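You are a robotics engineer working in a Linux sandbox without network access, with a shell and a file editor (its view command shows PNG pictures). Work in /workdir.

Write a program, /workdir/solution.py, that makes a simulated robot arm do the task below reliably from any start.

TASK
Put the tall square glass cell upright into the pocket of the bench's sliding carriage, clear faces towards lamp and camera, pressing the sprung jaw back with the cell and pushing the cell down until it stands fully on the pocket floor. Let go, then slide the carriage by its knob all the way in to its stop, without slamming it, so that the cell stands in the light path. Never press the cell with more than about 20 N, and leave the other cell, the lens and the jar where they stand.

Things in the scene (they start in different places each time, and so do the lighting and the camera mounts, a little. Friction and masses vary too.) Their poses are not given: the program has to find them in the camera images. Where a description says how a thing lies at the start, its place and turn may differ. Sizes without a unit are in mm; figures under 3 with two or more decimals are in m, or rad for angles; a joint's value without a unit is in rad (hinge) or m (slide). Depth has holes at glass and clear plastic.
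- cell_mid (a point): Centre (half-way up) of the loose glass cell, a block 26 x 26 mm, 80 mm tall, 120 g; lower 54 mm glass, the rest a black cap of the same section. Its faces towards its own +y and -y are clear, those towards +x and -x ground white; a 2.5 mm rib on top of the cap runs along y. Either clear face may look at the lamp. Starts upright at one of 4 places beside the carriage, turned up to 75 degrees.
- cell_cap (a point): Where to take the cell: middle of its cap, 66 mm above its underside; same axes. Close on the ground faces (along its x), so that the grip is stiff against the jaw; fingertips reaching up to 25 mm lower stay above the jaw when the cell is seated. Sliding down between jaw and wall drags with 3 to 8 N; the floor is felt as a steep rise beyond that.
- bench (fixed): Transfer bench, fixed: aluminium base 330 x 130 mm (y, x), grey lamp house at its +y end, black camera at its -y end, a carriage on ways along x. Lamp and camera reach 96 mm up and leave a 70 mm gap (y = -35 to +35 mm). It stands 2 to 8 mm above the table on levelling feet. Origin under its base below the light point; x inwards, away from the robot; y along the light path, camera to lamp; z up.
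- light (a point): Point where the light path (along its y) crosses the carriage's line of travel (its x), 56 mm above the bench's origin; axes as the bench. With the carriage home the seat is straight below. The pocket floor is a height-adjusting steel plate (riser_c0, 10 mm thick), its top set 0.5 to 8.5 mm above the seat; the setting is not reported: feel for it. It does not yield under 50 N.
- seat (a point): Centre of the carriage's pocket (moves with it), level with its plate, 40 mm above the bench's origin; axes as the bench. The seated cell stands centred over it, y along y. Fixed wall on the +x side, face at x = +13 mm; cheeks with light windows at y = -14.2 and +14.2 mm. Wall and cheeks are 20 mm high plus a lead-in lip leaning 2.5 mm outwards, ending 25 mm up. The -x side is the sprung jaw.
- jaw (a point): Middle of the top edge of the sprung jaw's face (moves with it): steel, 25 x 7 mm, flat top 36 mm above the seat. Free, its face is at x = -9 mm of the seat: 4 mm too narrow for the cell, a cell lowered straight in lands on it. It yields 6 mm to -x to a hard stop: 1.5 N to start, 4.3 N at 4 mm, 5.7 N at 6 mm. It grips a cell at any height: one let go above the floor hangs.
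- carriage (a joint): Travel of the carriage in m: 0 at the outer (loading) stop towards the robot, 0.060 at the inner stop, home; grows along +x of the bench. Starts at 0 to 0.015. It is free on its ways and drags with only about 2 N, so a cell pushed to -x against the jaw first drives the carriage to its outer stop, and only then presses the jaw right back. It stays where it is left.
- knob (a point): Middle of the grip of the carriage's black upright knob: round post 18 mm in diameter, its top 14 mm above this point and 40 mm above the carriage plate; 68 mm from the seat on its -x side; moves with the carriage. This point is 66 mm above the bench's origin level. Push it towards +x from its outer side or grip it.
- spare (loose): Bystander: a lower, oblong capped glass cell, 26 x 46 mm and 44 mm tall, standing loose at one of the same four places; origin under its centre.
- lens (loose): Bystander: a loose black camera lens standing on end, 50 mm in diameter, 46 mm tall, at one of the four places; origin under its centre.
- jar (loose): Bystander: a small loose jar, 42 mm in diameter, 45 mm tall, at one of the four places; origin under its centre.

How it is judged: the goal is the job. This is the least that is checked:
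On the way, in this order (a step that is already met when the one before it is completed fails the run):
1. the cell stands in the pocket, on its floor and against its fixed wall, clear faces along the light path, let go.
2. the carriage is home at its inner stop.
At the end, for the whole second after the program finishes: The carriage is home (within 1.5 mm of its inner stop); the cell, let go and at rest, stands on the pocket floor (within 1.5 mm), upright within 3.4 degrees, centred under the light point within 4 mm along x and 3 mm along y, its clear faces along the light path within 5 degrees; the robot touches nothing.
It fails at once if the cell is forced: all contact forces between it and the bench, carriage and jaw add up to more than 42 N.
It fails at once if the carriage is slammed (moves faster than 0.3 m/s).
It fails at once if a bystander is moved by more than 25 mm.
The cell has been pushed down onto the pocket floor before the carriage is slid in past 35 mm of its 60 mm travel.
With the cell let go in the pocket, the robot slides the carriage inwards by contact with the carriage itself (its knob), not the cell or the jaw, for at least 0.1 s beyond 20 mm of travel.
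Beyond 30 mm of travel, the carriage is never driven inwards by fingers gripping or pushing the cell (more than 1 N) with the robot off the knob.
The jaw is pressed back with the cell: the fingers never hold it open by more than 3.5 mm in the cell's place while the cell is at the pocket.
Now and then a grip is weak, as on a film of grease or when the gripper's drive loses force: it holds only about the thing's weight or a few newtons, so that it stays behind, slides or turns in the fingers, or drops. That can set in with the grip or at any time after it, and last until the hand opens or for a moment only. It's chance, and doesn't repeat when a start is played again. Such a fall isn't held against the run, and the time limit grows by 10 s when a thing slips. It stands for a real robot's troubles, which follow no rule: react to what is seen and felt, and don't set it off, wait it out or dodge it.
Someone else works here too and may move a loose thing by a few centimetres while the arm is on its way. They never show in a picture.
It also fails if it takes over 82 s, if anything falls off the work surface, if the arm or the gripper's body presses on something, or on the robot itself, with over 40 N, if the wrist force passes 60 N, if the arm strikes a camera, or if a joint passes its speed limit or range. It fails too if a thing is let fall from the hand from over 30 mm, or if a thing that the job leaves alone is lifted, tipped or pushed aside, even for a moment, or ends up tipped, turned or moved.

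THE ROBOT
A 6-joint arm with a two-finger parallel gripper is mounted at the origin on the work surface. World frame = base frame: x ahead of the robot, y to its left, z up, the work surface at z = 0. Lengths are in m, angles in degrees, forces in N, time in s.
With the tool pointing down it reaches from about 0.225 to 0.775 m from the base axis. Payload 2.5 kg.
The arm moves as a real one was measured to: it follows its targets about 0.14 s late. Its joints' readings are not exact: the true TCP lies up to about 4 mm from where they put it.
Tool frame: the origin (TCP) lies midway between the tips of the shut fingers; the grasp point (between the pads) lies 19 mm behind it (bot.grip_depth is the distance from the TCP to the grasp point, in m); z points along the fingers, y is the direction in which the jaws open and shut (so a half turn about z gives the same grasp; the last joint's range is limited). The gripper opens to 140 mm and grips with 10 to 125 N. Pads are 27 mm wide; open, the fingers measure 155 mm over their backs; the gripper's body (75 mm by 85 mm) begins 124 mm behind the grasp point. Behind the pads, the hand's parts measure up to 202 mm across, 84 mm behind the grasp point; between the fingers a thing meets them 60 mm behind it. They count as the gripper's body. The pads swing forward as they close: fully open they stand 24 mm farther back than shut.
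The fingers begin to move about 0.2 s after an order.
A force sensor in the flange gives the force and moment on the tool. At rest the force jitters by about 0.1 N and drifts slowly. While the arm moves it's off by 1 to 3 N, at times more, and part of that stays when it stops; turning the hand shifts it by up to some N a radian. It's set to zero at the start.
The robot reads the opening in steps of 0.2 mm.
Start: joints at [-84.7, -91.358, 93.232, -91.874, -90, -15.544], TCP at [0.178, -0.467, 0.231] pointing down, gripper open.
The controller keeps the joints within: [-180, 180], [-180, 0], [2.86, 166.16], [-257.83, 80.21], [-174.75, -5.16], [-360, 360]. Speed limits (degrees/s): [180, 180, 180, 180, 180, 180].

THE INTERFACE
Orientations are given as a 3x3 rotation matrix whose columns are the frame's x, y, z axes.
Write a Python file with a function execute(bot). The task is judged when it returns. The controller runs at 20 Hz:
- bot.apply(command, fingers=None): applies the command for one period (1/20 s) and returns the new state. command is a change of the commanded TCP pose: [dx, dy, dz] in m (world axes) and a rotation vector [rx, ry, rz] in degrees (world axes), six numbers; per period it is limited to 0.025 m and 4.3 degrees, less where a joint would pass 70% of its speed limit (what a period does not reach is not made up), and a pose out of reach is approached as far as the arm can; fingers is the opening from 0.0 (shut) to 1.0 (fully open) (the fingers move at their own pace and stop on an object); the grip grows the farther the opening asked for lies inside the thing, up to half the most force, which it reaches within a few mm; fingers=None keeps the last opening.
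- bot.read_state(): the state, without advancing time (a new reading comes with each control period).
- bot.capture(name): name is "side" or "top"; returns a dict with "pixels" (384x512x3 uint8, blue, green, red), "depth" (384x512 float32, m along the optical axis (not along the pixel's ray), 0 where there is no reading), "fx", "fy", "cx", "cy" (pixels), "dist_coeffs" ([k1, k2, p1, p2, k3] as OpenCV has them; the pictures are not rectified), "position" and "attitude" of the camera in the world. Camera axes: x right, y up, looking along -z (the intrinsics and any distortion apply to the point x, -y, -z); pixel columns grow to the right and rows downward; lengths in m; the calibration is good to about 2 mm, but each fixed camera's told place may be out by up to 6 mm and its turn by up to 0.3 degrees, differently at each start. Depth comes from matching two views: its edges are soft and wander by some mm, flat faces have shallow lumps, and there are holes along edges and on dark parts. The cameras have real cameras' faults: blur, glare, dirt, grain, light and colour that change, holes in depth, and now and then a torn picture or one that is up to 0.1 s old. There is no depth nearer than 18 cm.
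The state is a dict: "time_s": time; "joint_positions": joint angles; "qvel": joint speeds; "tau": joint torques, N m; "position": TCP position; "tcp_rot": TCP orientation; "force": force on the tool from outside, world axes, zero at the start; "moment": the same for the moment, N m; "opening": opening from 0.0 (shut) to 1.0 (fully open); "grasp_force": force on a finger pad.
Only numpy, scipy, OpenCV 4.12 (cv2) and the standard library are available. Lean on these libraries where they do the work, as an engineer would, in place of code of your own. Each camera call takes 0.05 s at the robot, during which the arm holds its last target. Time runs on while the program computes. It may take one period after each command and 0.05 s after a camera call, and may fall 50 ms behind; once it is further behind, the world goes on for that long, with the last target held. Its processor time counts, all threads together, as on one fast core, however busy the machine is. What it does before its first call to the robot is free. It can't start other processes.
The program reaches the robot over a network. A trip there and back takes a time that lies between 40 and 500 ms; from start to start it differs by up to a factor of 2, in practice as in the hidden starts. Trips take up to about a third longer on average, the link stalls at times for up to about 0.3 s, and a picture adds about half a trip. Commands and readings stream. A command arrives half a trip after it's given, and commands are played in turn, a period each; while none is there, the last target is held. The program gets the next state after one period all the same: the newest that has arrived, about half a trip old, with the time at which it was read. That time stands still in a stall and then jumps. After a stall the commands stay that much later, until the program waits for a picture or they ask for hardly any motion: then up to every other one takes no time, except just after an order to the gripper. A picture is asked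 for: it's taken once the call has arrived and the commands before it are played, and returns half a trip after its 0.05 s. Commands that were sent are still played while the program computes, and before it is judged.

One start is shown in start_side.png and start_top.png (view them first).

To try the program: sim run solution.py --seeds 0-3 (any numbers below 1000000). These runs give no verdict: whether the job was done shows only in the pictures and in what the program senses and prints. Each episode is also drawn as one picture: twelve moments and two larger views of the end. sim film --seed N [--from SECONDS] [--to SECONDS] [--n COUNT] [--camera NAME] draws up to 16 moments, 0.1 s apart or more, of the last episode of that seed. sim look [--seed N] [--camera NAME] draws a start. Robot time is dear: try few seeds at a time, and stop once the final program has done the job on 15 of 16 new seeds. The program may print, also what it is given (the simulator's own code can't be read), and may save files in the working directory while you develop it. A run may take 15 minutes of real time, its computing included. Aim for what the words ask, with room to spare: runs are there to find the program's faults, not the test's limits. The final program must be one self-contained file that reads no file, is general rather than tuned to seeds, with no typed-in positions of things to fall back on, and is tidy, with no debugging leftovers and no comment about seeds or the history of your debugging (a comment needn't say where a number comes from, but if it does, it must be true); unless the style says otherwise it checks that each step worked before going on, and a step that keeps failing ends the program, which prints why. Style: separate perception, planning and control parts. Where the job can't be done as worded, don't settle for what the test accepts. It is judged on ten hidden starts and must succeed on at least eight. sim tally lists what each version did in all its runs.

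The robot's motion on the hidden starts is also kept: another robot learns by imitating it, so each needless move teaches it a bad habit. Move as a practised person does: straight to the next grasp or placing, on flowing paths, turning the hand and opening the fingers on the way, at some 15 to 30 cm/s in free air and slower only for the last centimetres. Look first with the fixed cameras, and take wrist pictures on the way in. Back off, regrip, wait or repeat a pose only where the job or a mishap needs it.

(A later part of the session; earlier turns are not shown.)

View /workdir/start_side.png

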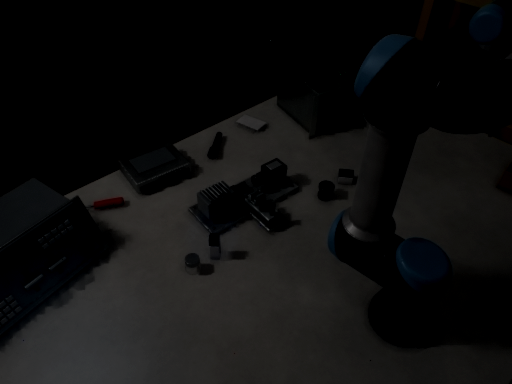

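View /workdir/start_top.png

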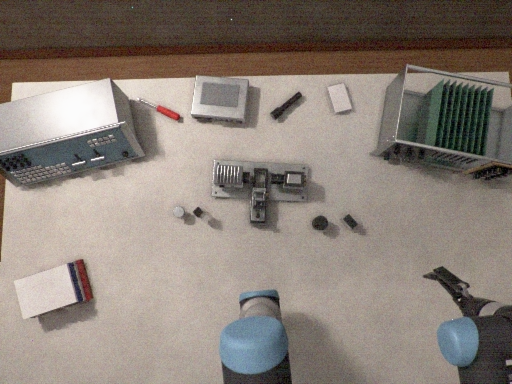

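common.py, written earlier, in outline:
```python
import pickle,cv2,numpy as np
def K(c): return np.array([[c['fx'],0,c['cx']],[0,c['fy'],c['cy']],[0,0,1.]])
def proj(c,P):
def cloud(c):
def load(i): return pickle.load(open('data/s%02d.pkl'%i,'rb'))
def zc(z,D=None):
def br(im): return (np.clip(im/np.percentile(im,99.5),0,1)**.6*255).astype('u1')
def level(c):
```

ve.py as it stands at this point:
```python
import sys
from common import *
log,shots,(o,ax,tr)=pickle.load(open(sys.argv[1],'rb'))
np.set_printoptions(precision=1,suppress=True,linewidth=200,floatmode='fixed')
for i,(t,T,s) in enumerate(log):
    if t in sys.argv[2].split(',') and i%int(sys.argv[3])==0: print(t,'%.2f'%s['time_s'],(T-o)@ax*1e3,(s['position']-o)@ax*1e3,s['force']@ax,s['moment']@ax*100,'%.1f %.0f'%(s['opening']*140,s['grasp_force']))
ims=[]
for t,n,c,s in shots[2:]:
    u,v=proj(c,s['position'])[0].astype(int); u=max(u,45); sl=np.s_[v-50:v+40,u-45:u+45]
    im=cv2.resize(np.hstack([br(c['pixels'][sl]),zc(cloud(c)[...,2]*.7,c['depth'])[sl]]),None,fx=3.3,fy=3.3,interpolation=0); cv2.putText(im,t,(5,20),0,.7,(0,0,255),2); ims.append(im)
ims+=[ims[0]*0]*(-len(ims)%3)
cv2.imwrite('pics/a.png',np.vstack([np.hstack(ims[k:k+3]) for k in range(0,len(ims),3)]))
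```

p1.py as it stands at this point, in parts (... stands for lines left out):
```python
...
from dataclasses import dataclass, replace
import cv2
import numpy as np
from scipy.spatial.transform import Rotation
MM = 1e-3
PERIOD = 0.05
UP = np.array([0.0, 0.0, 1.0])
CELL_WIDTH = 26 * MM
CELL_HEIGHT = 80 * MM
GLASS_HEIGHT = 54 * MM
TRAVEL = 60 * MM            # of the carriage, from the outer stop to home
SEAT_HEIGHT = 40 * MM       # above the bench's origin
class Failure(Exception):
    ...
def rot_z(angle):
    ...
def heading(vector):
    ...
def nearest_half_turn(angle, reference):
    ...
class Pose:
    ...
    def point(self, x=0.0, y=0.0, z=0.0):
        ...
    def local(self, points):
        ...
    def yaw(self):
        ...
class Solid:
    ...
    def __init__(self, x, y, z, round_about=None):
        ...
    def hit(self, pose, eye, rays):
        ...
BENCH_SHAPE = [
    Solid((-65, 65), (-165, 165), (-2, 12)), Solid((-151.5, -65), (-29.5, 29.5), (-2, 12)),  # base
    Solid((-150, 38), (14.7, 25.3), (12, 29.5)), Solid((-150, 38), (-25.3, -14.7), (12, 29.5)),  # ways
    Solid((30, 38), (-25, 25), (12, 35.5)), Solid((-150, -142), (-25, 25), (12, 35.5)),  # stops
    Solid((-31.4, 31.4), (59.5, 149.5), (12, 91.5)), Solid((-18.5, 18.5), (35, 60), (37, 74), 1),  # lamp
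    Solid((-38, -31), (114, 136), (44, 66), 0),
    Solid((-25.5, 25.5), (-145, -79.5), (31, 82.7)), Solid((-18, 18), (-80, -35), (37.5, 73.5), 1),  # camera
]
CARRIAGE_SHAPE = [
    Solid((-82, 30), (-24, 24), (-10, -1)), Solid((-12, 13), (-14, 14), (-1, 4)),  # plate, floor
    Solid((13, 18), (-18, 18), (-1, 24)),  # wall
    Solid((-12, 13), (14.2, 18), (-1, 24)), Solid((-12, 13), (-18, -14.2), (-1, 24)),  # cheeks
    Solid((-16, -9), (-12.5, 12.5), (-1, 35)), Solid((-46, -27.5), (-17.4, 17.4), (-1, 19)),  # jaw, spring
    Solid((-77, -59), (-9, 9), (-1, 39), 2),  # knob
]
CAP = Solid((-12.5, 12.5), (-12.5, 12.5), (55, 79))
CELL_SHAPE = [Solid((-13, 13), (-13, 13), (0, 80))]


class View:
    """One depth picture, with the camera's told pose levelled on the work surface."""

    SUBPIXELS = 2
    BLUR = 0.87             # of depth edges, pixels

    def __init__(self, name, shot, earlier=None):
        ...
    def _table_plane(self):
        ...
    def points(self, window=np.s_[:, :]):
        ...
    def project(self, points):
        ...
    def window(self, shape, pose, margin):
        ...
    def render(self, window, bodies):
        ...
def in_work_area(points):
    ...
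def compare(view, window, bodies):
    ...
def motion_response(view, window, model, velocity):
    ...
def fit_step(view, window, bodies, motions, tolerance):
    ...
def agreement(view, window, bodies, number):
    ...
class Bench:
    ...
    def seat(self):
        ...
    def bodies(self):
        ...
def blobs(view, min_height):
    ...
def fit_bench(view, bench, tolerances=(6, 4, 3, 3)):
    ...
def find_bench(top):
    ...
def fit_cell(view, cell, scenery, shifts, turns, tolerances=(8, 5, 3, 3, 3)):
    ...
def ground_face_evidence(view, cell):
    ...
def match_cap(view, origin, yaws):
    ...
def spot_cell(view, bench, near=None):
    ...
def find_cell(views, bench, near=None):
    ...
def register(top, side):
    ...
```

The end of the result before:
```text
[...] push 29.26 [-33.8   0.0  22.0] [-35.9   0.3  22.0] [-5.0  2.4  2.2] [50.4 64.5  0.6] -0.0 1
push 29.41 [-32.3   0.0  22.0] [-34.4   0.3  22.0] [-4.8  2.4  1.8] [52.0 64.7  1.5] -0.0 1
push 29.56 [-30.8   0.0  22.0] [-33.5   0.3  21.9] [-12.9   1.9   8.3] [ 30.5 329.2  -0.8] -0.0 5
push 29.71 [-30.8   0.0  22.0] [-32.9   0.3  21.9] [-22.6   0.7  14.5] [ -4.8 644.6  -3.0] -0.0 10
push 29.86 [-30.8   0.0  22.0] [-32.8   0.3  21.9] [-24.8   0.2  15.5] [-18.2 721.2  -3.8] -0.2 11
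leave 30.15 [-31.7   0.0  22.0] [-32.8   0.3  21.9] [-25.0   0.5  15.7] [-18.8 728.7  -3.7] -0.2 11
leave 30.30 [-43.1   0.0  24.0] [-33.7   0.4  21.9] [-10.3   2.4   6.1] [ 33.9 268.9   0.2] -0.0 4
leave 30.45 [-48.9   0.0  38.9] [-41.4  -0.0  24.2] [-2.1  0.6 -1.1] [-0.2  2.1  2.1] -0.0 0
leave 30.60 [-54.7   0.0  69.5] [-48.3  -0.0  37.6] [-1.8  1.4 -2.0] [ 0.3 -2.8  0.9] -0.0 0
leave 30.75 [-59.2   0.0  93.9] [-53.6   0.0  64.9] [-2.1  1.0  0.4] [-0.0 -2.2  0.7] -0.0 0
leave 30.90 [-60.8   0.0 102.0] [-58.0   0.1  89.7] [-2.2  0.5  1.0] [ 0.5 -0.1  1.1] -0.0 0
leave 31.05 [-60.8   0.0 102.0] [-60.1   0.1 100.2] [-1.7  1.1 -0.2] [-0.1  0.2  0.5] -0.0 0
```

```bash
cd /workdir; cat >> p1.py <<'E'


def fit_held_cell(view, cell, bench):
    """Where the cell in the fingers is, from the part of it below the fingertips."""
    window = view.window(GLASS_SHAPE, cell, 8)
    for tolerance in (12, 8, 5, 3, 3, 3):
        bodies = [(GLASS_SHAPE, cell), (GRIP_SHAPE, cell)] + bench.bodies
        step = fit_step(view, window, bodies, [((0,), axis, None) for axis in cell.axes.T], tolerance)
        cell = Pose(cell.point(*step), cell.axes)
    return cell, agreement(view, window, [(GLASS_SHAPE, cell), (GRIP_SHAPE, cell)] + bench.bodies, 0)
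E
python3 - <<'E'
s=open('/workdir/p1.py').read()
s=s.replace("CELL_SHAPE = [Solid((-13, 13), (-13, 13), (0, 80))]\n","""CELL_SHAPE = [Solid((-13, 13), (-13, 13), (0, 80))]
GLASS_SHAPE = [Solid((-13, 13), (-13, 13), (0, 46))]
GRIP_SHAPE = [Solid((-13, 13), (-13, 13), (46, 80)), Solid((-20, 20), (-13.5, 13.5), (49, 110))]
""")
open('/workdir/p1.py','w').write(s)
E
cat >> p2.py <<'E'


def arm_spheres(position, yaw):
    """Centres and radii of spheres that fill hand and arm, with the hand pointing down at a position."""
    upper_arm, forearm, shoulder_height, wrist_offset = 0.425, 0.392, 0.163, 0.133
    reach = np.linalg.norm(position[:2])
    ahead, left, _ = rot_z(heading(position) - np.arcsin(wrist_offset / reach)).T
    shoulder = shoulder_height * UP
    wrist = position + 0.344 * UP
    wrist_root = wrist - 0.1 * ahead
    span = wrist_root - wrist_offset * left - shoulder
    length = np.linalg.norm(span)
    pitch = np.arcsin(span[2] / length) + np.arccos(
        np.clip((upper_arm ** 2 + length ** 2 - forearm ** 2) / (2 * upper_arm * length), -1, 1))
    elbow = shoulder + upper_arm * (np.cos(pitch) * ahead + np.sin(pitch) * UP)
    links = [(shoulder + 0.138 * left, elbow + 0.138 * left, 0.065), (elbow + 0.16 * left, elbow, 0.07),
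             (elbow, shoulder + span, 0.055), (shoulder + span, wrist_root, 0.055), (wrist_root, wrist, 0.055),
             (wrist + 0.03 * UP, position + 0.17 * UP, 0.05)]
    for across in rot_z(yaw)[:, 0] * [[1], [-1]]:
        links += [(position + 0.035 * across + 0.01 * UP, position + 0.04 * across + 0.06 * UP, 0.017),
                  (position + 0.055 * across + 0.07 * UP, position + 0.045 * across + 0.15 * UP, 0.025)]
    return (np.vstack([np.linspace(a, b, 12) for a, b, _ in links]),
            np.repeat([radius for _, _, radius in links], 12))


def sight_clearance(eye, target, position, yaw):
    """How wide a berth the line from a camera to a target has past the robot."""
    centres, radii = arm_spheres(position, yaw)
    line = (eye - target) / np.linalg.norm(eye - target)
    return np.min(np.linalg.norm(np.cross(centres - target, line), axis=1) - radii)


def plan_last_look(start, cell, yaw, views):
    """The last place on the way to the cell from which a camera still sees it, and that camera."""
    back = (start - cell.origin) * [1, 1, 0]
    back /= np.linalg.norm(back) + 1e-9
    options = []
    for distance in np.arange(0.02, 0.15, 0.01):
        position = cell.origin + distance * back + (0.122 + 0.25 * distance) * UP
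        for view in views:
            clearance = sight_clearance(view.eye, cell.point(z=0.07), position, yaw)
            options.append((min(clearance, 0.035) - 0.05 * distance, position, view.name))
    return max(options, key=lambda option: option[0])[1:]
E
cat > p3.py <<'E'


# --------------------------------------------------------------------------------- control

FULL_OPENING = 0.14
WRIST_LEVER = 0.338         # from the point that moments are reported about to the fingertips


class Arm:
    """Streams target poses to the robot, and keeps its latest readings."""

    def __init__(self, bot):
        self.bot = bot
        self.state = bot.read_state()
        self.target = Pose(np.array(self.state["position"]), np.array(self.state["tcp_rot"]))
        self.recent = [self.state]
        self.fresh = True
        self.fingers = None
        self.tare()

    @property
    def position(self):
        return np.array(self.state["position"])

    @property
    def opening(self):
        return self.state["opening"] * FULL_OPENING

    @property
    def yaw(self):
        return heading(self.target.axes[:, 1])

    def tare(self):
        """Take the present force and moment for zero."""
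        self.zero = {key: np.mean([s[key] for s in self.recent[-3:]], axis=0) for key in ("force", "moment")}

    def load(self, below_tips=0.0):
        """Force on the hand or on what it holds, acting that far below the fingertips.

        The level part is taken from the moment, which is far steadier than the force reading."""
        moment = self.state["moment"] - self.zero["moment"]
        level = np.cross(UP, moment) / (WRIST_LEVER + below_tips)
        return level + UP * (self.state["force"] - self.zero["force"])[2]

    def set_fingers(self, opening):
        """The order goes out with the next step."""
        self.fingers = opening / FULL_OPENING

    def step(self, target=None):
        target = target or self.target
        turn = Rotation.from_matrix(target.axes @ self.target.axes.T).as_rotvec(degrees=True)
        state = self.bot.apply([*(target.origin - self.target.origin), *turn], self.fingers)
        self.fresh = state["time_s"] > self.state["time_s"]
        if self.fresh:
            self.recent = self.recent[-9:] + [state]
        self.state, self.target = state, target

    def shift(self, offset):
        self.step(Pose(self.target.origin + offset, self.target.axes))

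    def wait_until(self, condition, seconds):
        for _ in range(round(seconds / PERIOD)):
            if condition():
                return True
            self.step()
        return condition()

    def settle(self, tolerance=0.5 * MM):
        return self.wait_until(lambda: np.linalg.norm(self.position - self.target.origin) < tolerance, 1.0)

    def move(self, waypoints, axes=None, watch=None, **options):
        """Follow a path; brake and return False as soon as watch() is true."""
        path = plan_path(self.target, waypoints, self.target.axes if axes is None else axes, **options)
        for pose in path:
            stride = pose.origin - self.target.origin
            self.step(pose)
            if watch and watch():
                for share in (0.6, 0.3):
                    self.shift(share * stride)
                return False
        return True

    def feel(self, direction, goal, speed, stop_force, lead, below_tips=0.0, steer=None, watch=None):
        """Advance along a direction until the resistance reaches stop_force (True), or until the
        target reaches the plane through the goal or watch() is true (False).

        The arm gives about 1 mm for 10 N, so keeping the target no more than `lead` ahead of the last
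        reading bounds the force, however late that reading is."""
        for _ in range(round(10 / PERIOD)):
            load = self.load(below_tips)
            if -load @ direction > stop_force:
                return True
            left = (goal - self.target.origin) @ direction
            if left < 0.01 * MM or (watch and watch()):
                return False
            if not self.fresh:
                self.step()
                continue
            stuck = (self.position - self.recent[-4:][0]["position"]) @ direction < 0.25 * MM
            ahead = (self.target.origin - self.position) @ direction
            advance = np.clip(lead - ahead, 0.05 * MM * stuck, speed * PERIOD)
            self.shift(direction * min(advance, left) + (steer(load) if steer else 0))
        raise Failure("the arm makes no headway")

    def close_on(self, opening):
        """Close the fingers and wait until they have stopped."""
        self.set_fingers(opening)
        self.wait_until(lambda: self.state["grasp_force"] > 40 or self.opening < opening + 1 * MM, 0.9)

    def release(self, opening):
        self.set_fingers(opening)
        if not self.wait_until(lambda: self.opening > min(opening - 2 * MM, CELL_WIDTH + 8 * MM), 1.5):
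            raise Failure("the fingers do not open")


# --------------------------------------------------------------------------------- the job

GRIP_HEIGHT = 49 * MM       # of the fingertips above the held cell's underside
OPEN, RELEASED, GRIPPING = 64 * MM, 46 * MM, 14 * MM
JAW_FORCE = 4.8             # presses the jaw back by about 4.7 of its 6 mm
FLOOR_FORCE = 11.0
KNOB_TOUCH = 84 * MM        # from the seat to the shut fingertips when they touch the knob


class Job:
    def __init__(self, bot):
        self.bot = bot
        self.arm = Arm(bot)
        self.views = {}
        self.bench = None

    def look(self, name):
        self.views[name] = View(name, self.bot.capture(name), self.views.get(name))
        return self.views[name]

    def holding(self):
        return abs(self.arm.opening - 24.5 * MM) < 4 * MM

    def survey(self):
        for _ in range(4):
            self.views = {}
            views = [self.look("top"), self.look("side")]
            self.bench = register(*views)
            cell = self.bench and find_cell(views, self.bench)[0]
            if cell:
                return cell
        raise Failure("cannot find the bench and the cell")

    def pick(self, cell):
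        arm = self.arm
        yaw = nearest_half_turn(cell.yaw, (arm.yaw + self.bench.pose.yaw) / 2)
        lookout, camera = plan_last_look(arm.target.origin, cell, yaw, self.views.values())
        arm.set_fingers(OPEN)
        arm.move([Waypoint(lookout)], hand_axes(yaw), end_speed=0.05)
        seen, evidence = find_cell([self.look(camera)], self.bench, cell.origin)
        log('lookout',camera,lookout-cell.origin,seen and (seen.origin-cell.origin, np.degrees(nearest_half_turn(seen.yaw-cell.yaw,0))),evidence,arm.state['time_s'])
        if seen is None:
            raise Failure("lost sight")
        if np.linalg.norm(seen.origin - cell.origin) > 6 * MM:
            cell = seen
            yaw = nearest_half_turn(cell.yaw, yaw)
        arm.move([Waypoint(cell.point(z=0.115), blend=0.025), Waypoint(cell.point(z=GRIP_HEIGHT), 0.15)],
                 hand_axes(yaw), turn_span=(0, 0.5))
        arm.step()
        arm.close_on(GRIPPING)
        if not self.holding():
            raise Failure("missed")

    def carry(self):
        arm, seat = self.arm, self.bench.seat
        hover = seat.point(11 * MM, 0, GRIP_HEIGHT + 45 * MM)
        height = hover[2] + 22 * MM
        arm.move([Waypoint(np.r_[arm.target.origin[:2], height], blend=0.04),
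                  Waypoint(np.r_[hover[:2], height], blend=0.025), Waypoint(hover, 0.12)],
                 hand_axes(nearest_half_turn(seat.yaw, arm.yaw)), turn_span=(0.2, 0.85), watch=lambda: not self.holding())
        if not self.holding():
            raise Failure("dropped")
        arm.settle(1.5 * MM)
        view = self.look("side")
        arm.step()
        expected = Pose(arm.position - GRIP_HEIGHT * UP, seat.axes)
        cell, quality = fit_held_cell(view, expected, self.bench)
        error = expected.local(cell.origin)
        log('held',error*1e3,quality,arm.state['time_s']); DBG['held']=(view,expected,self.bench)
        return error * [1, 0.7, 0]

    def insert(self, error):
        arm, seat = self.arm, self.bench.seat
        inward, across, _ = seat.axes.T

        def hand_at(x, z):
            return seat.point(*([x, 0, z + GRIP_HEIGHT] - error))

        arm.step()
        arm.tare()
        outer = -self.bench.travel
        arm.move([Waypoint(hand_at(10 * MM, 30.5 * MM), 0.05, blend=3 * MM), Waypoint(hand_at(outer + 3 * MM, 30.5 * MM), 0.035)], end_speed=0.01)
        if not arm.feel(-inward, hand_at(outer - 10 * MM, 0), 0.01, JAW_FORCE - 0.6, 2.5 * MM, GRIP_HEIGHT):
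            raise Failure("no jaw")
        log('jaw',seat.local(arm.position)*1e3,outer*1e3,arm.state['time_s'])

        def steer(load):
            sideways = load @ across
            return (inward * np.clip(0.04 * (load @ inward - JAW_FORCE), -0.1, 0.1)
                    + across * 0.04 * (sideways - np.clip(sideways, -0.5, 0.5))) * MM

        def sink(z, speed, lead):
            return arm.feel(-UP, hand_at(0, z), speed, FLOOR_FORCE, lead, GRIP_HEIGHT, steer)

        if sink(20 * MM, 0.012, 1.8 * MM) or sink(10 * MM, 0.025, 5 * MM):
            raise Failure("lip")
        DBG.get('probe',lambda j:0)(self)
        if not sink(-3 * MM, 0.008, 1.6 * MM):
            raise Failure("no floor")
        log('floor',seat.local(arm.position)*1e3,arm.state['time_s'])
        seat_now = arm.position - UP * (arm.position - seat.origin)[2]
        arm.set_fingers(RELEASED)
        arm.shift(UP * 0.3 * MM)
        arm.release(RELEASED)
        return Pose(seat_now + across * error[1] * 0, seat.axes)

    def slide(self, seat):
        arm, inward = self.arm, seat.axes[:, 0]
        top = arm.target.origin + 45 * MM * UP
        behind = seat.point(-KNOB_TOUCH - 14 * MM, 0, 24 * MM)

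        def shut_when_clear():
            if seat.local(arm.target.origin)[0] < -0.03:
                arm.set_fingers(0)

        arm.move([Waypoint(top, blend=0.012), Waypoint(np.r_[behind[:2], top[2] - 0.02])], watch=shut_when_clear, end_speed=0.05)
        view = self.look("side"); DBG['seated']=(view,seat)
        arm.tare()
        arm.move([Waypoint(behind, 0.15, blend=8 * MM), Waypoint(seat.point(-KNOB_TOUCH, 0, 24 * MM), 0.04),
                  Waypoint(seat.point(TRAVEL - KNOB_TOUCH - 4 * MM, 0, 24 * MM), 0.08)], end_speed=0.01)
        if not arm.feel(inward, seat.point(TRAVEL - KNOB_TOUCH + 8 * MM), 0.008, 5.5, 1.3 * MM):
            raise Failure("no stop")
        log('stop',seat.local(arm.position)*1e3,arm.state['time_s'])
        away = arm.target.origin - 12 * MM * inward
        arm.move([Waypoint(away, 0.1, blend=8 * MM), Waypoint(away - 0.01 * inward + 0.06 * UP)])
        arm.settle(3 * MM)
        DBG['end']=self.look("side")

    def run(self):
        self.pick(self.survey())
        self.slide(self.insert(self.carry()))


def execute(bot):
    try:
        Job(bot).run()
    except Failure as failure:
        print("Stopped:", failure)
E
cat > dev_tail.py <<'E'

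import pickle, os, traceback
DBG={}
np.set_printoptions(precision=3,suppress=True,linewidth=200)
def log(*a): print(*a)
class Rec:
    def __init__(s,b): s.b=b; s.log=[]; s.shots=[]; s.grip_depth=b.grip_depth; s.T=np.array(b.read_state()['position'])
    def tag(s):
        import sys; f=sys._getframe(); n=''
        while f:
            if f.f_code.co_qualname.startswith('Job.') and f.f_code.co_qualname.count('.')==1 and f.f_code.co_name not in('look',) and not n: n=f.f_code.co_name
            f=f.f_back
        return n
    def read_state(s): return s.b.read_state()
    def apply(s,c,f=None):
        if 'fingers' in DBG: f=DBG['fingers'](s,f)
        r=s.b.apply(c,f); s.T=s.T+c[:3]; s.log.append((s.tag(),s.T,r)); return r
    def capture(s,n):
        c=s.b.capture(n); s.shots.append((s.tag(),n,c,s.b.read_state())); return c
def probe(job):
    arm=job.arm; seat=job.bench.seat; y=seat.axes[:,1]; arm.wait_until(lambda:False,.3); p0=arm.target.origin.copy(); o=[]
    for sg in(1,-1):
        arm.feel(sg*y,p0+sg*y*.007,.006,3.,.0015,GRIP_HEIGHT); o.append(seat.local(arm.position)[1]*1e3)
    arm.move([Waypoint(p0,.01)]); arm.wait_until(lambda:False,.2)
    print('PROBE y',np.round(o,2),'true err y %.2f'%-np.mean(o)); DBG['truth']=(-np.mean(o),seat.local(arm.position)[0]*1e3)
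def execute(bot):
    r=Rec(bot); job=Job(r)
    try: job.run()
    except Failure as f: print('Stopped:',f)
    except Exception: print(traceback.format_exc())
    S=job.bench.seat; name='r%05d'%(int(abs(r.shots[0][2]['position'][0])*1e7)%100000); print(name)
    pickle.dump((r.log,r.shots,(S.origin,S.axes,job.bench.travel)),open('/workdir/data/%s.pkl'%name,'wb'))
    if 'truth' in DBG: pickle.dump((DBG['truth'],DBG['held'][1].origin),open('/workdir/data/%s.truth'%name,'wb'))
E
(cat p1.py p2.py p3.py dev_tail.py; echo "DBG['probe']=probe") > dev.py
cat > t3.py <<'E'
from dev import *
from common import load
for i in range(14):
    d=load(i);T=View(*d[0]);S=View(*d[1]);b=register(T,S);c,_=find_cell([T,S],b)
    p,n=plan_last_look(np.array([.178,-.467,.23]),c,c.yaw,[T,S]); print(i,c.origin,p-c.origin,n,[round(sight_clearance(v.eye,c.point(z=.07),p,c.yaw),3) for v in(T,S)])
E
python3 t3.py && sim run dev.py --seeds 3-6
```

```text
0 [0.513 0.402 0.   ] [-0.011 -0.028  0.13 ] side [np.float64(-0.042), np.float64(0.036)]
1 [ 0.426 -0.28   0.   ] [-0.048 -0.036  0.137] top [np.float64(0.039), np.float64(0.007)]
2 [0.511 0.28  0.   ] [-0.02  -0.046  0.135] side [np.float64(-0.038), np.float64(0.041)]
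3 [0.406 0.233 0.   ] [-0.015 -0.048  0.135] side [np.float64(-0.046), np.float64(0.035)]
4 [ 0.489 -0.36   0.   ] [-0.095 -0.033  0.147] top [np.float64(0.036), np.float64(0.008)]
5 [ 0.377 -0.266  0.   ] [-0.035 -0.036  0.135] top [np.float64(0.04), np.float64(-0.02)]
6 [ 0.487 -0.132  0.   ] [-0.041 -0.044  0.137] side [np.float64(-0.002), np.float64(0.041)]
7 [ 0.525 -0.207  0.   ] [-0.04  -0.03   0.135] side [np.float64(-0.015), np.float64(0.036)]
8 [ 0.473 -0.092  0.   ] [-0.012 -0.016  0.127] side [np.float64(-0.019), np.float64(0.043)]
9 [0.356 0.279 0.   ] [-0.005 -0.019  0.127] side [np.float64(-0.018), np.float64(0.039)]
10 [0.431 0.398 0.   ] [-0.02  -0.067  0.139] side [np.float64(-0.036), np.float64(0.036)]
11 [ 0.469 -0.084  0.   ] [-0.012 -0.016  0.127] side [np.float64(-0.023), np.float64(0.041)]
12 [ 0.386 -0.255  0.   ] [-0.035 -0.036  0.135] top [np.float64(0.04), np.float64(-0.01)]
13 [0.338 0.41  0.   ] [-0.011 -0.059  0.137] side [np.float64(-0.021), np.float64(0.038)]
seed 3: ran (19.87 s, 0.12 s of it while the program computed)
  peaks (forces smoothed over 0.04 s; joint_speed as a share of its limit): {'wrist_N': 13.13, 'joint_speed': 0.51}; upsets: ['cell was moved 25 mm at 1.1 s']
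  printed:
    lookout top [-0.095 -0.033  0.147] (array([-0.012,  0.022,  0.   ]), np.float64(3.0000000000000044)) 21.0 1.55
    held [-2.404 -2.722 -2.551] (np.float64(0.6017699115044248), np.float64(0.0)) 6.0167
    jaw [-0.066  1.951 79.617] -0.950579238131396 7.4667
    PROBE y [ 2.16 -0.62] true err y -0.77
    floor [-0.723  1.627 53.491] 13.2167
    stop [-23.689  -0.061  24.002] 17.5583
    r97152
seed 4: ran (22.21 s, 0.13 s of it while the program computed)
  peaks (forces smoothed over 0.04 s; joint_speed as a share of its limit): {'wrist_N': 12.51, 'joint_speed': 0.29}
  printed:
    lookout side [-0.015 -0.048  0.135] (array([-0.002, -0.   ,  0.   ]), np.float64(3.0000000000000044)) 59.0 3.1833
    held [-4.425 -3.002  0.198] (np.float64(0.6153846153846154), np.float64(0.009615384615384616)) 7.85
    jaw [-6.728  2.082 79.624] -9.334718116741243 9.6
    PROBE y [4.22 1.08] true err y -2.65
    floor [-7.239  1.976 53.579] 15.5
    stop [-23.566   0.051  23.975] 19.8917
    r69153
seed 5: ran (19.92 s, 0.17 s of it while the program computed)
  peaks (forces smoothed over 0.04 s; joint_speed as a share of its limit): {'wrist_N': 12.6, 'joint_speed': 0.3}
  printed:
    lookout top [-0.035 -0.036  0.135] (array([-0.   ,  0.001,  0.   ]), np.float64(0.0)) 19.0 2.425
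    held [-1.457  0.016  1.018] (np.float64(0.6810344827586207), np.float64(0.0)) 6.875
    jaw [ 0.866 -0.064 79.652] -0.9220185427569644 8.075
    PROBE y [ 0.18 -2.76] true err y 1.29
    floor [ 0.248 -0.28  55.424] 13.275
    stop [-23.434   0.244  23.931] 17.6417
    r61368
seed 6: ran (19.92 s, 0.13 s of it while the program computed)
  peaks (forces smoothed over 0.04 s; joint_speed as a share of its limit): {'wrist_N': 14.24, 'joint_speed': 0.5}
  printed:
    lookout side [-0.04  -0.03   0.135] (array([0.   , 0.001, 0.   ]), np.float64(-3.0000000000000044)) 37.5 2.0917
    held [-4.919 -1.937  0.587] (np.float64(0.5333333333333333), np.float64(0.0)) 5.975
    jaw [-9.24   1.322 79.666] -13.870665387446117 7.675
    PROBE y [4.8  1.53] true err y -3.17
    floor [-9.72   2.045 54.608] 13.325
    stop [-23.581   0.014  23.95 ] 17.6333
    r30111
seed 3 drawn, picture: /workdir/pics/film_19_3.png
seed 4 drawn, picture: /workdir/pics/film_19_4.png
seed 5 drawn, picture: /workdir/pics/film_19_5.png
seed 6 drawn, picture: /workdir/pics/film_19_6.png
4 run
```

View /workdir/pics/film_19_6.png

```bash
cd /workdir; python3 ve.py data/r30111.pkl pick,carry,insert,slide 3
```

View /workdir/pics/a.png

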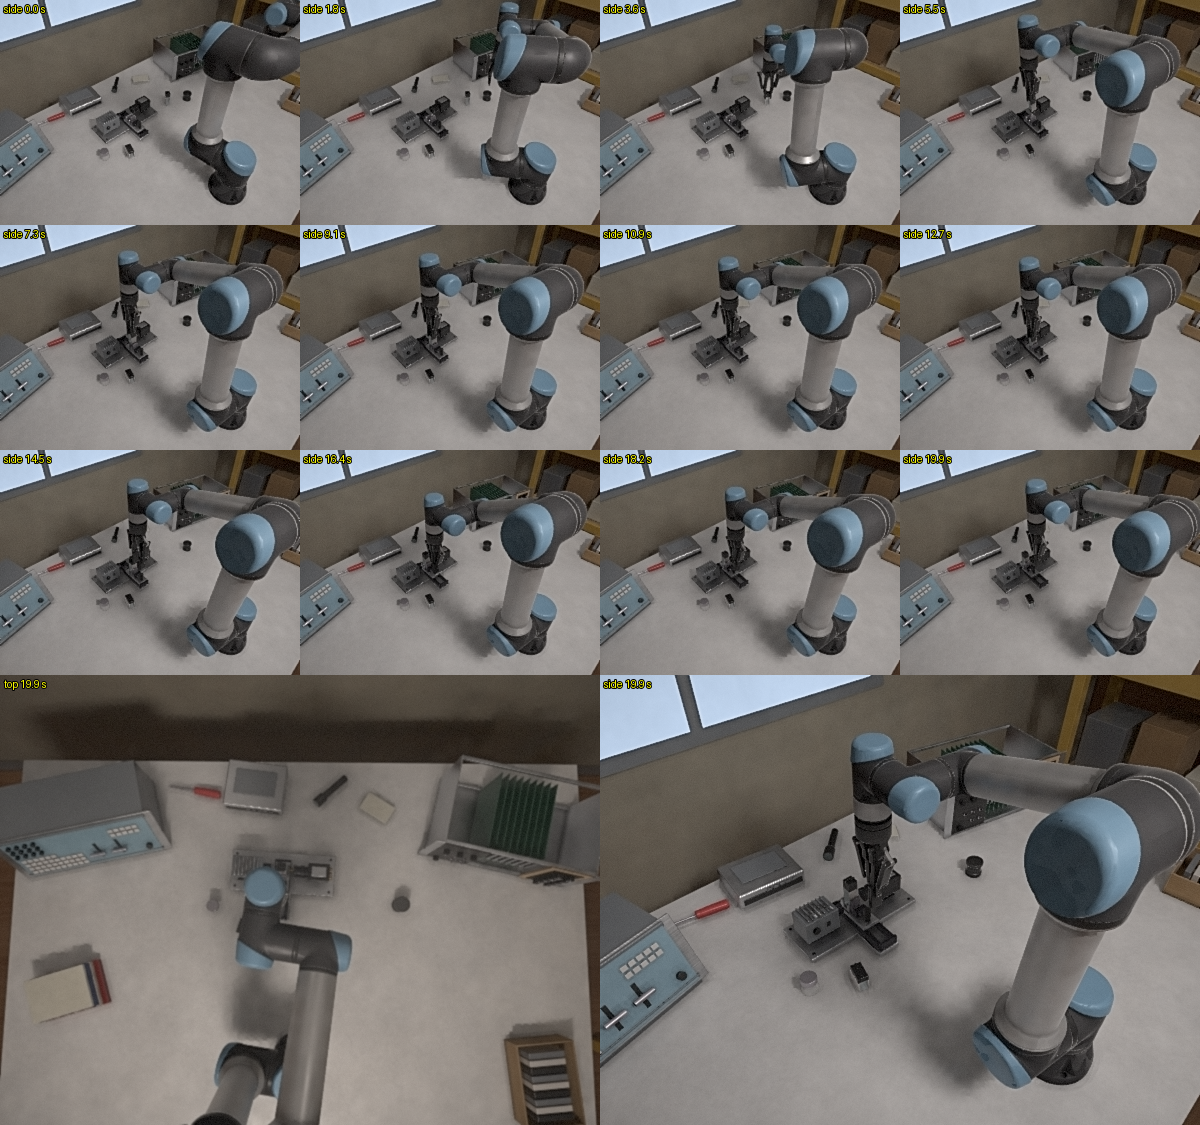

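```text
pick 0.39 [-314.4 -542.9  186.6] [-315.7 -544.0  187.0] [ 0.2 -0.1 -0.1] [-0.8  0.7  0.1] 140.1 0
pick 0.54 [-304.5 -534.4  183.3] [-314.3 -542.9  186.5] [-0.6 -0.6  0.3] [-6.9  9.3  1.0] 140.1 0
pick 0.69 [-281.3 -514.7  175.6] [-305.1 -535.1  183.4] [-0.9 -1.1  0.1] [-10.6  12.9  -0.2] 115.6 0
pick 0.84 [-251.2 -489.0  165.6] [-283.8 -517.2  176.4] [-1.2 -0.9  0.6] [-7.1  9.9  1.8] 78.2 0
pick 0.99 [-221.0 -463.2  155.6] [-255.0 -492.8  167.0] [-0.7  0.0  0.5] [-1.3  3.7  1.9] 64.0 0
pick 1.14 [-190.8 -437.4  145.6] [-225.0 -467.3  157.1] [-0.5  0.1  1.6] [-0.6  6.4  2.3] 64.0 0
pick 1.29 [-160.5 -411.7  135.6] [-194.8 -441.5  147.1] [-0.7 -1.2 -0.2] [ 0.3  4.8 -0.8] 64.0 0
pick 1.44 [-130.3 -385.9  125.6] [-164.6 -415.8  137.1] [-1.9  0.6 -0.1] [ 0.8  6.9 -0.7] 64.0 0
pick 1.59 [-100.1 -360.1  115.6] [-134.4 -390.1  127.1] [-2.2 -1.1  1.5] [-1.3  6.5 -0.0] 64.0 0
pick 1.74 [ -69.9 -334.4  105.6] [-104.2 -364.3  117.1] [-2.6  0.1  0.0] [ 0.1  7.3 -2.8] 64.0 0
pick 1.89 [ -42.3 -310.8   96.4] [ -74.1 -338.6  107.1] [-2.3  0.6  0.5] [ 1.1  4.3 -2.7] 64.0 0
pick 2.04 [ -26.4 -297.2   91.1] [ -46.8 -315.0   98.0] [-2.2  0.5  0.2] [ 8.7 -1.5 -4.3] 64.0 0
pick 2.31 [ -21.0 -292.6   88.8] [ -25.0 -295.9   90.6] [-2.4  0.3  0.1] [ 2.2  4.8 -2.8] 64.0 0
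pick 2.46 [  -6.1 -280.0   81.2] [ -20.8 -292.6   88.8] [-2.7 -0.8  0.8] [-8.0 14.6 -2.4] 64.0 0
pick 2.61 [  10.0 -266.2   66.3] [  -7.6 -281.6   82.0] [-2.5 -0.1  1.5] [-2.2  9.5 -2.5] 64.0 0
pick 2.76 [  14.2 -262.6   43.2] [   7.4 -268.8   67.9] [-2.1 -0.0  0.6] [ 6.6  1.0 -1.6] 64.0 0
pick 2.91 [  14.2 -262.6   20.7] [  13.4 -263.5   46.4] [-2.8  0.7  0.3] [ 4.2  4.3 -4.5] 64.0 0
pick 3.06 [  14.2 -262.6    5.8] [  14.2 -262.8   24.1] [-1.9  0.4  0.3] [ 0.3  5.4 -2.8] 64.0 0
pick 3.21 [  14.2 -262.6    4.8] [  14.0 -262.5    8.8] [-1.9  0.3  0.3] [ 0.0  7.9 -2.3] 64.0 0
pick 3.36 [  14.2 -262.6    4.8] [  14.1 -262.6    5.2] [-2.0 -0.7  0.2] [-0.2  5.9 -0.6] 64.0 0
pick 3.51 [  14.2 -262.6    4.8] [  14.2 -262.6    4.8] [-2.0 -0.1  0.3] [-1.0  5.3 -1.2] 39.6 0
carry 3.66 [  14.2 -262.6    5.8] [  14.4 -262.7    5.1] [-2.0 -0.5  3.5] [-0.8 -3.1 -2.6] 23.7 63
carry 3.81 [  14.2 -262.6   20.8] [  14.0 -262.5    6.3] [-2.2 -0.5 -2.1] [ 1.1  6.5 -2.8] 23.7 63
carry 3.96 [  14.2 -262.6   53.7] [  13.9 -262.5   19.4] [-1.4  0.3 -3.2] [ 1.5  4.2 -3.4] 23.7 63
carry 4.11 [  14.2 -261.0   90.3] [  14.2 -262.6   49.4] [-3.0 -0.7 -1.8] [ 1.1  6.3 -2.7] 23.7 63
carry 4.26 [  14.0 -247.9  109.8] [  14.6 -260.9   84.3] [-2.7 -0.7 -0.2] [-11.0   5.1  -2.6] 23.7 63
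carry 4.41 [  13.7 -219.6  116.0] [  14.3 -249.1  106.1] [-2.2 -0.7 -0.6] [-16.0   5.5  -1.3] 23.7 63
carry 4.56 [  13.3 -186.1  116.0] [  14.0 -223.2  114.4] [-1.8 -1.0 -1.0] [-5.8  2.2  0.8] 23.7 62
carry 4.71 [  12.9 -154.7  116.0] [  13.6 -190.8  115.8] [-1.7 -0.1 -0.1] [1.7 3.1 0.5] 23.7 62
carry 4.86 [  12.5 -122.7  116.0] [  13.1 -159.2  115.9] [-0.3 -0.5 -1.2] [-1.1  0.8  2.5] 23.7 62
carry 5.01 [ 12.1 -86.5 116.0] [  12.8 -127.1  115.9] [ 1.0 -0.2 -1.3] [-3.4 -1.2  1.3] 23.7 62
carry 5.16 [ 11.5 -44.7 116.0] [ 12.4 -91.2 115.9] [ 1.1 -1.0 -1.4] [-6.8 -1.7  1.1] 23.7 62
carry 5.31 [ 11.2 -13.4 114.6] [ 12.0 -51.1 115.9] [ 1.0  0.2 -1.9] [ 9.2 -2.6  0.4] 23.7 62
carry 5.46 [ 11.0  -0.9 102.9] [ 11.5 -19.1 114.2] [ 1.0 -0.2  0.1] [18.1 -2.1  1.8] 23.7 62
carry 5.61 [11.0  0.0 94.0] [ 11.1  -3.7 104.4] [ 0.7  0.1 -0.4] [13.9 -3.3  0.3] 23.7 62
carry 5.76 [11.0  0.0 94.0] [10.8 -0.4 95.6] [-0.2 -0.0 -0.8] [ 3.7 -1.4  0.3] 23.7 63
insert 6.03 [11.0  0.0 94.0] [10.9  0.0 93.9] [ 0.8 -0.8 -0.9] [-0.2 -3.1  0.1] 23.7 63
insert 6.17 [12.5  0.5 88.6] [11.1  0.0 93.6] [ 1.1 -0.6 -0.5] [-0.8 -2.5 -0.4] 23.7 63
insert 6.33 [14.3  1.2 81.7] [12.3  0.4 89.2] [ 0.8 -0.5 -0.9] [ 0.4 -2.0 -0.2] 23.7 63
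insert 6.47 [10.4  1.4 79.5] [13.5  1.0 82.7] [ 1.0 -0.7 -1.4] [ 1.0 -9.2  1.8] 23.7 63
insert 6.62 [ 5.4  1.4 79.5] [10.7  1.3 79.8] [ 1.1 -1.2 -1.5] [-2.1 -6.2 -0.7] 23.7 63
insert 6.78 [ 0.4  1.4 79.5] [ 6.3  1.3 79.6] [ 3.8 -0.5 -1.0] [ -2.2 -91.3   2.3] 23.7 62
insert 6.92 [-4.7  1.4 79.5] [ 1.3  1.3 79.6] [ 3.6 -0.7 -0.5] [ -3.9 -90.7   1.7] 23.7 62
insert 7.08 [-6.0  1.4 79.5] [-3.5  1.3 79.6] [ 2.4 -0.8 -1.3] [ -6.2 -81.8   2.8] 23.7 62
insert 7.22 [-7.0  1.4 79.5] [-5.5  1.3 79.6] [ 3.0 -1.0 -0.6] [ -5.5 -81.9   3.2] 23.7 63
insert 7.38 [-8.5  1.4 79.5] [-6.6  1.3 79.6] [ 3.7 -1.0 -0.7] [  -4.1 -104.3    3.9] 23.7 63
insert 7.53 [-10.0   1.4  79.5] [-7.9  1.3 79.6] [ 5.0 -1.0 -1.6] [  -4.3 -138.8    3.9] 23.7 62
insert 7.67 [-11.3   1.4  79.5] [-9.2  1.3 79.7] [ 6.0 -0.8 -1.9] [  -1.0 -173.1    3.9] 23.7 62
insert 7.83 [-11.3   1.4  77.9] [-10.3   1.3  79.6] [ 6.5 -0.7 -0.1] [  -0.3 -195.0    4.1] 23.7 63
insert 7.97 [-11.3   1.4  77.1] [-10.5   1.3  78.5] [ 6.0 -0.8  0.1] [  -4.9 -200.4    6.8] 23.7 63
insert 8.12 [-11.3   1.4  76.2] [-10.6   1.3  77.6] [ 6.1 -1.1  0.2] [  -6.0 -199.4    8.6] 23.7 63
insert 8.28 [-11.2   1.4  75.2] [-10.5   1.3  76.7] [ 6.1 -0.7 -0.1] [  -6.7 -199.2    7.7] 23.7 63
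insert 8.43 [-11.2   1.4  74.2] [-10.5   1.3  75.7] [ 5.8 -0.2  0.1] [  -6.1 -198.4    6.6] 23.7 63
insert 8.57 [-11.2   1.4  73.2] [-10.5   1.3  74.7] [ 5.9 -0.4  0.2] [  -5.0 -196.6    7.0] 23.7 63
insert 8.72 [-11.1   1.4  72.3] [-10.4   1.3  73.7] [ 6.1 -0.7  0.2] [  -4.5 -196.3    6.7] 23.7 63
insert 8.88 [-11.1   1.4  71.3] [-10.4   1.3  72.8] [ 5.6 -0.6  0.4] [  -5.9 -195.1    8.8] 23.7 63
insert 9.03 [-11.1   1.4  70.3] [-10.4   1.3  71.8] [ 6.3 -0.4  0.5] [  -4.4 -195.6    6.5] 23.7 63
insert 9.18 [-11.1   1.4  69.4] [-10.4   1.3  70.8] [ 6.0 -1.0 -0.1] [  -5.5 -196.1    7.8] 23.7 63
insert 9.32 [-11.1   1.4  67.7] [-10.3   1.4  69.9] [ 6.2 -0.7  0.5] [  23.1 -195.8    9.5] 23.7 63
insert 9.47 [-11.0   1.4  64.2] [-10.2   1.6  68.4] [5.7 0.9 0.3] [  72.0 -191.6   10.7] 23.7 63
insert 9.62 [-11.0   1.6  61.2] [-10.3   1.7  65.1] [6.1 1.4 0.8] [  87.5 -193.7   10.7] 23.7 63
insert 9.78 [-11.0   1.8  59.0] [-10.3   1.8  62.0] [6.1 1.6 0.5] [  71.3 -194.9   10.3] 23.7 63
insert 9.93 [-11.0   1.8  59.0] [-10.3   1.9  59.8] [5.5 1.0 0.2] [  53.8 -195.2    9.4] 23.7 63
insert 10.07 [-11.0   1.8  59.0] [-10.3   2.0  59.4] [5.7 1.0 0.3] [  51.6 -193.0    7.5] 23.7 63
insert 10.22 [-11.0   2.7  59.0] [-10.3   2.0  59.4] [5.5 0.3 0.1] [  34.2 -194.6    8.3] 23.7 63
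insert 10.38 [-11.0   3.6  59.0] [-10.3   2.5  59.3] [ 5.7 -1.4 -0.7] [ -33.3 -197.0    9.3] 23.7 63
insert 10.53 [-11.0   4.5  59.0] [-10.3   3.3  59.3] [ 5.8 -1.3 -0.8] [ -32.8 -197.4   10.2] 23.7 63
insert 10.68 [-11.0   5.4  59.0] [-10.3   4.2  59.3] [ 5.6 -1.7 -0.6] [ -29.8 -196.7   11.1] 23.7 63
insert 10.82 [-11.0   6.1  59.0] [-10.3   4.8  59.3] [ 5.6 -4.5 -0.9] [-135.6 -194.6   14.9] 23.7 63
insert 10.97 [-11.0   5.2  59.0] [-10.3   5.1  59.3] [ 5.1 -6.3 -0.6] [-194.8 -186.8   18.6] 23.7 63
insert 11.12 [-11.0   4.3  59.0] [-10.3   4.7  59.3] [ 5.3 -4.2 -0.6] [-119.9 -193.3   14.9] 23.7 63
insert 11.28 [-11.0   3.4  59.0] [-10.3   4.2  59.3] [ 5.4 -1.4 -0.3] [ -18.1 -196.3   10.4] 23.7 63
insert 11.43 [-11.0   2.5  59.0] [-10.3   3.6  59.3] [ 5.3 -0.2 -0.6] [  29.8 -197.1    8.1] 23.7 63
insert 11.57 [-11.0   1.6  59.0] [-10.3   2.7  59.3] [ 6.3 -0.4 -1.0] [  25.6 -199.0    7.3] 23.7 63
insert 11.72 [-11.0   0.7  59.0] [-10.3   1.9  59.3] [ 6.2  0.8 -0.3] [  56.2 -195.1    8.5] 23.7 63
insert 11.88 [-11.0   0.6  59.0] [-10.3   1.4  59.3] [5.9 3.8 0.1] [ 163.7 -193.1   11.2] 23.7 63
insert 12.03 [-11.0   1.8  59.0] [-10.3   1.4  59.3] [ 5.8  3.9 -0.3] [ 169.8 -196.4   11.4] 23.7 63
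insert 12.18 [-11.0   1.8  59.0] [-10.3   1.8  59.3] [ 6.1  0.7 -1.3] [  65.7 -207.3   11.5] 23.7 63
insert 12.32 [-11.0   1.9  58.2] [-10.3   1.9  59.3] [ 5.9  0.2 -1.1] [  48.0 -199.5   11.2] 23.7 63
insert 12.47 [-11.0   2.0  57.4] [-10.2   2.0  58.7] [5.3 0.2 0.1] [  42.7 -193.2   10.1] 23.7 63
insert 12.62 [-10.9   2.0  56.5] [-10.2   2.0  57.9] [ 6.3 -0.2  0.2] [  32.7 -193.7    9.3] 23.7 63
insert 12.78 [-10.9   2.0  55.7] [-10.2   2.1  57.0] [ 6.3 -0.5 -0.2] [  25.9 -194.9    8.9] 23.7 63
insert 12.93 [-10.9   2.1  54.9] [-10.2   2.1  56.2] [ 5.6 -0.3 -0.1] [  23.0 -194.6    7.7] 23.7 63
insert 13.07 [-10.9   2.1  54.1] [-10.2   2.1  55.4] [ 6.1 -0.1 -0.0] [  20.6 -193.5    8.0] 23.7 63
insert 13.22 [-10.9   2.1  53.2] [-10.0   2.1  54.7] [ 5.1 -0.8  5.2] [  16.6 -160.3    6.9] 23.7 63
insert 13.38 [-11.0   2.1  53.4] [-9.6  2.0 54.6] [ 3.4 -0.4 13.3] [ 19.0 -93.6   7.0] 23.9 64
insert 13.53 [-11.0   2.1  53.4] [-9.6  2.0 54.6] [ 3.9 -0.7 12.0] [  17.3 -114.3    8.1] 23.7 64
slide 13.68 [-11.0   2.1  54.3] [-10.9   2.1  53.4] [ 1.1 -1.0  0.5] [-0.2 -2.0 -0.1] 45.3 0
slide 13.82 [-11.0   2.1  68.9] [-11.1   2.1  54.9] [ 1.1 -0.9 -0.5] [-0.7 -3.6  1.2] 46.0 0
slide 13.97 [-11.5   2.1  90.7] [-11.1   2.1  67.6] [ 0.2 -0.5 -1.6] [-2.4 -3.9  0.0] 46.0 0
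slide 14.12 [-21.2   2.1  96.2] [-11.6   2.0  87.0] [ 1.4 -0.7  1.0] [ -1.9 -10.8   0.7] 46.0 0
slide 14.28 [-46.7   2.1  91.0] [-20.6   2.0  94.5] [ 2.1 -1.2  0.9] [ -1.4 -18.0  -1.1] 46.0 0
slide 14.43 [-82.8   2.1  83.5] [-44.2   2.0  91.4] [ 0.7 -0.8  0.5] [ -1.5 -13.7   0.2] 46.0 0
slide 14.57 [-104.4    2.0   79.0] [-77.2   2.0  84.9] [ 0.3 -0.9  0.1] [ 0.4  6.5 -1.1] 34.0 0
slide 14.83 [-107.7    2.0   74.4] [-106.0    2.1   78.8] [ 0.8 -1.1  0.4] [-0.2  4.7 -0.5] 0.0 0
slide 14.98 [-107.7    2.0   54.9] [-107.3    2.0   74.2] [ 0.6 -1.1  1.3] [-0.8 -1.7  0.3] 0.0 0
slide 15.13 [-107.7    2.0   33.1] [-107.4    2.0   57.4] [1.4 0.4 0.6] [ 0.6 -2.0 -1.1] 0.0 0
slide 15.28 [-102.1    2.0   24.2] [-107.5    2.1   36.9] [ 0.5 -0.3 -0.8] [-0.0  2.1 -0.6] 0.0 0
slide 15.43 [-95.7   2.0  24.0] [-103.1    2.1   26.2] [ 0.5  0.0 -0.5] [ 0.1 -2.2 -0.7] 0.0 0
slide 15.58 [-86.6   2.0  24.0] [-96.6   2.1  24.2] [-0.1 -0.4 -0.2] [-1.1  0.5  2.1] 0.0 0
slide 15.73 [-74.6   2.0  24.0] [-88.0   2.1  24.0] [-2.5  0.2  2.0] [ 0.7 87.1 -1.6] -0.0 1
slide 15.88 [-62.6   2.0  24.0] [-76.5   2.1  24.0] [-1.6 -0.6  2.0] [ 1.8 79.7 -0.6] -0.0 1
slide 16.03 [-50.7   2.0  24.0] [-64.6   2.1  24.0] [-2.3 -0.5  3.0] [ 4.5 80.5  0.6] -0.0 1
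slide 16.18 [-39.2   2.0  24.0] [-52.6   2.1  24.1] [-1.5 -1.0  2.8] [ 4.2 79.6  0.4] -0.0 1
slide 16.33 [-37.7   2.0  24.0] [-41.7   2.1  24.1] [-1.2 -0.3  1.9] [10.4 53.9  0.8] -0.0 1
slide 16.48 [-37.5   2.0  24.0] [-38.3   2.1  24.0] [-1.4 -0.5  2.3] [ 2.2 60.1 -0.2] -0.0 1
slide 16.63 [-36.6   2.0  24.0] [-37.7   2.1  24.0] [-1.2 -0.7  1.9] [-0.5 63.1 -1.4] -0.0 1
slide 16.78 [-35.8   2.0  24.0] [-36.9   2.1  24.0] [-1.1 -1.0  1.8] [-0.7 63.5  0.4] -0.0 1
slide 16.93 [-35.0   2.0  24.0] [-36.1   2.1  24.0] [-1.4 -0.6  2.1] [ 0.3 63.6  0.1] -0.0 1
slide 17.05 [-34.3   2.0  24.0] [-35.5   2.1  24.0] [-1.4 -0.7  2.1] [-0.6 62.7 -0.3] -0.0 1
slide 17.23 [-34.2   2.0  24.0] [-34.6   2.1  24.0] [-1.7 -0.5  1.9] [ 1.4 61.7 -0.9] -0.0 1
slide 17.38 [-33.1   2.0  24.0] [-34.3   2.1  24.0] [-1.5 -0.5  2.0] [ 0.5 65.4 -0.9] -0.0 1
slide 17.53 [-32.4   2.0  24.0] [-33.5   2.1  24.0] [-2.6 -0.1  2.9] [  0.9 114.4  -1.5] -0.0 2
slide 17.68 [-33.0   2.0  24.0] [-33.2   2.1  23.9] [-7.9 -0.2  6.2] [ -7.1 273.9  -3.0] -0.0 4
slide 17.83 [-43.0   2.0  26.5] [-33.8   2.0  24.0] [ 0.9 -0.8  0.3] [-4.3  3.2 -0.3] -0.0 0
slide 17.98 [-47.2   2.0  42.8] [-41.1   2.0  26.4] [ 0.6 -0.5 -0.6] [-1.1 -1.4 -0.5] -0.0 0
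slide 18.13 [-51.7   2.0  69.7] [-46.5   2.1  40.1] [ 1.2 -1.1 -0.8] [-1.2 -3.2  0.8] -0.0 0
slide 18.28 [-54.0   2.0  83.1] [-50.5   2.0  64.1] [ 1.2 -0.9  0.3] [-1.8 -2.6 -0.8] -0.0 0
slide 18.43 [-54.1   2.0  84.0] [-53.0   2.0  79.9] [ 1.0 -0.7  0.2] [-1.9 -3.3  0.1] -0.0 0
```

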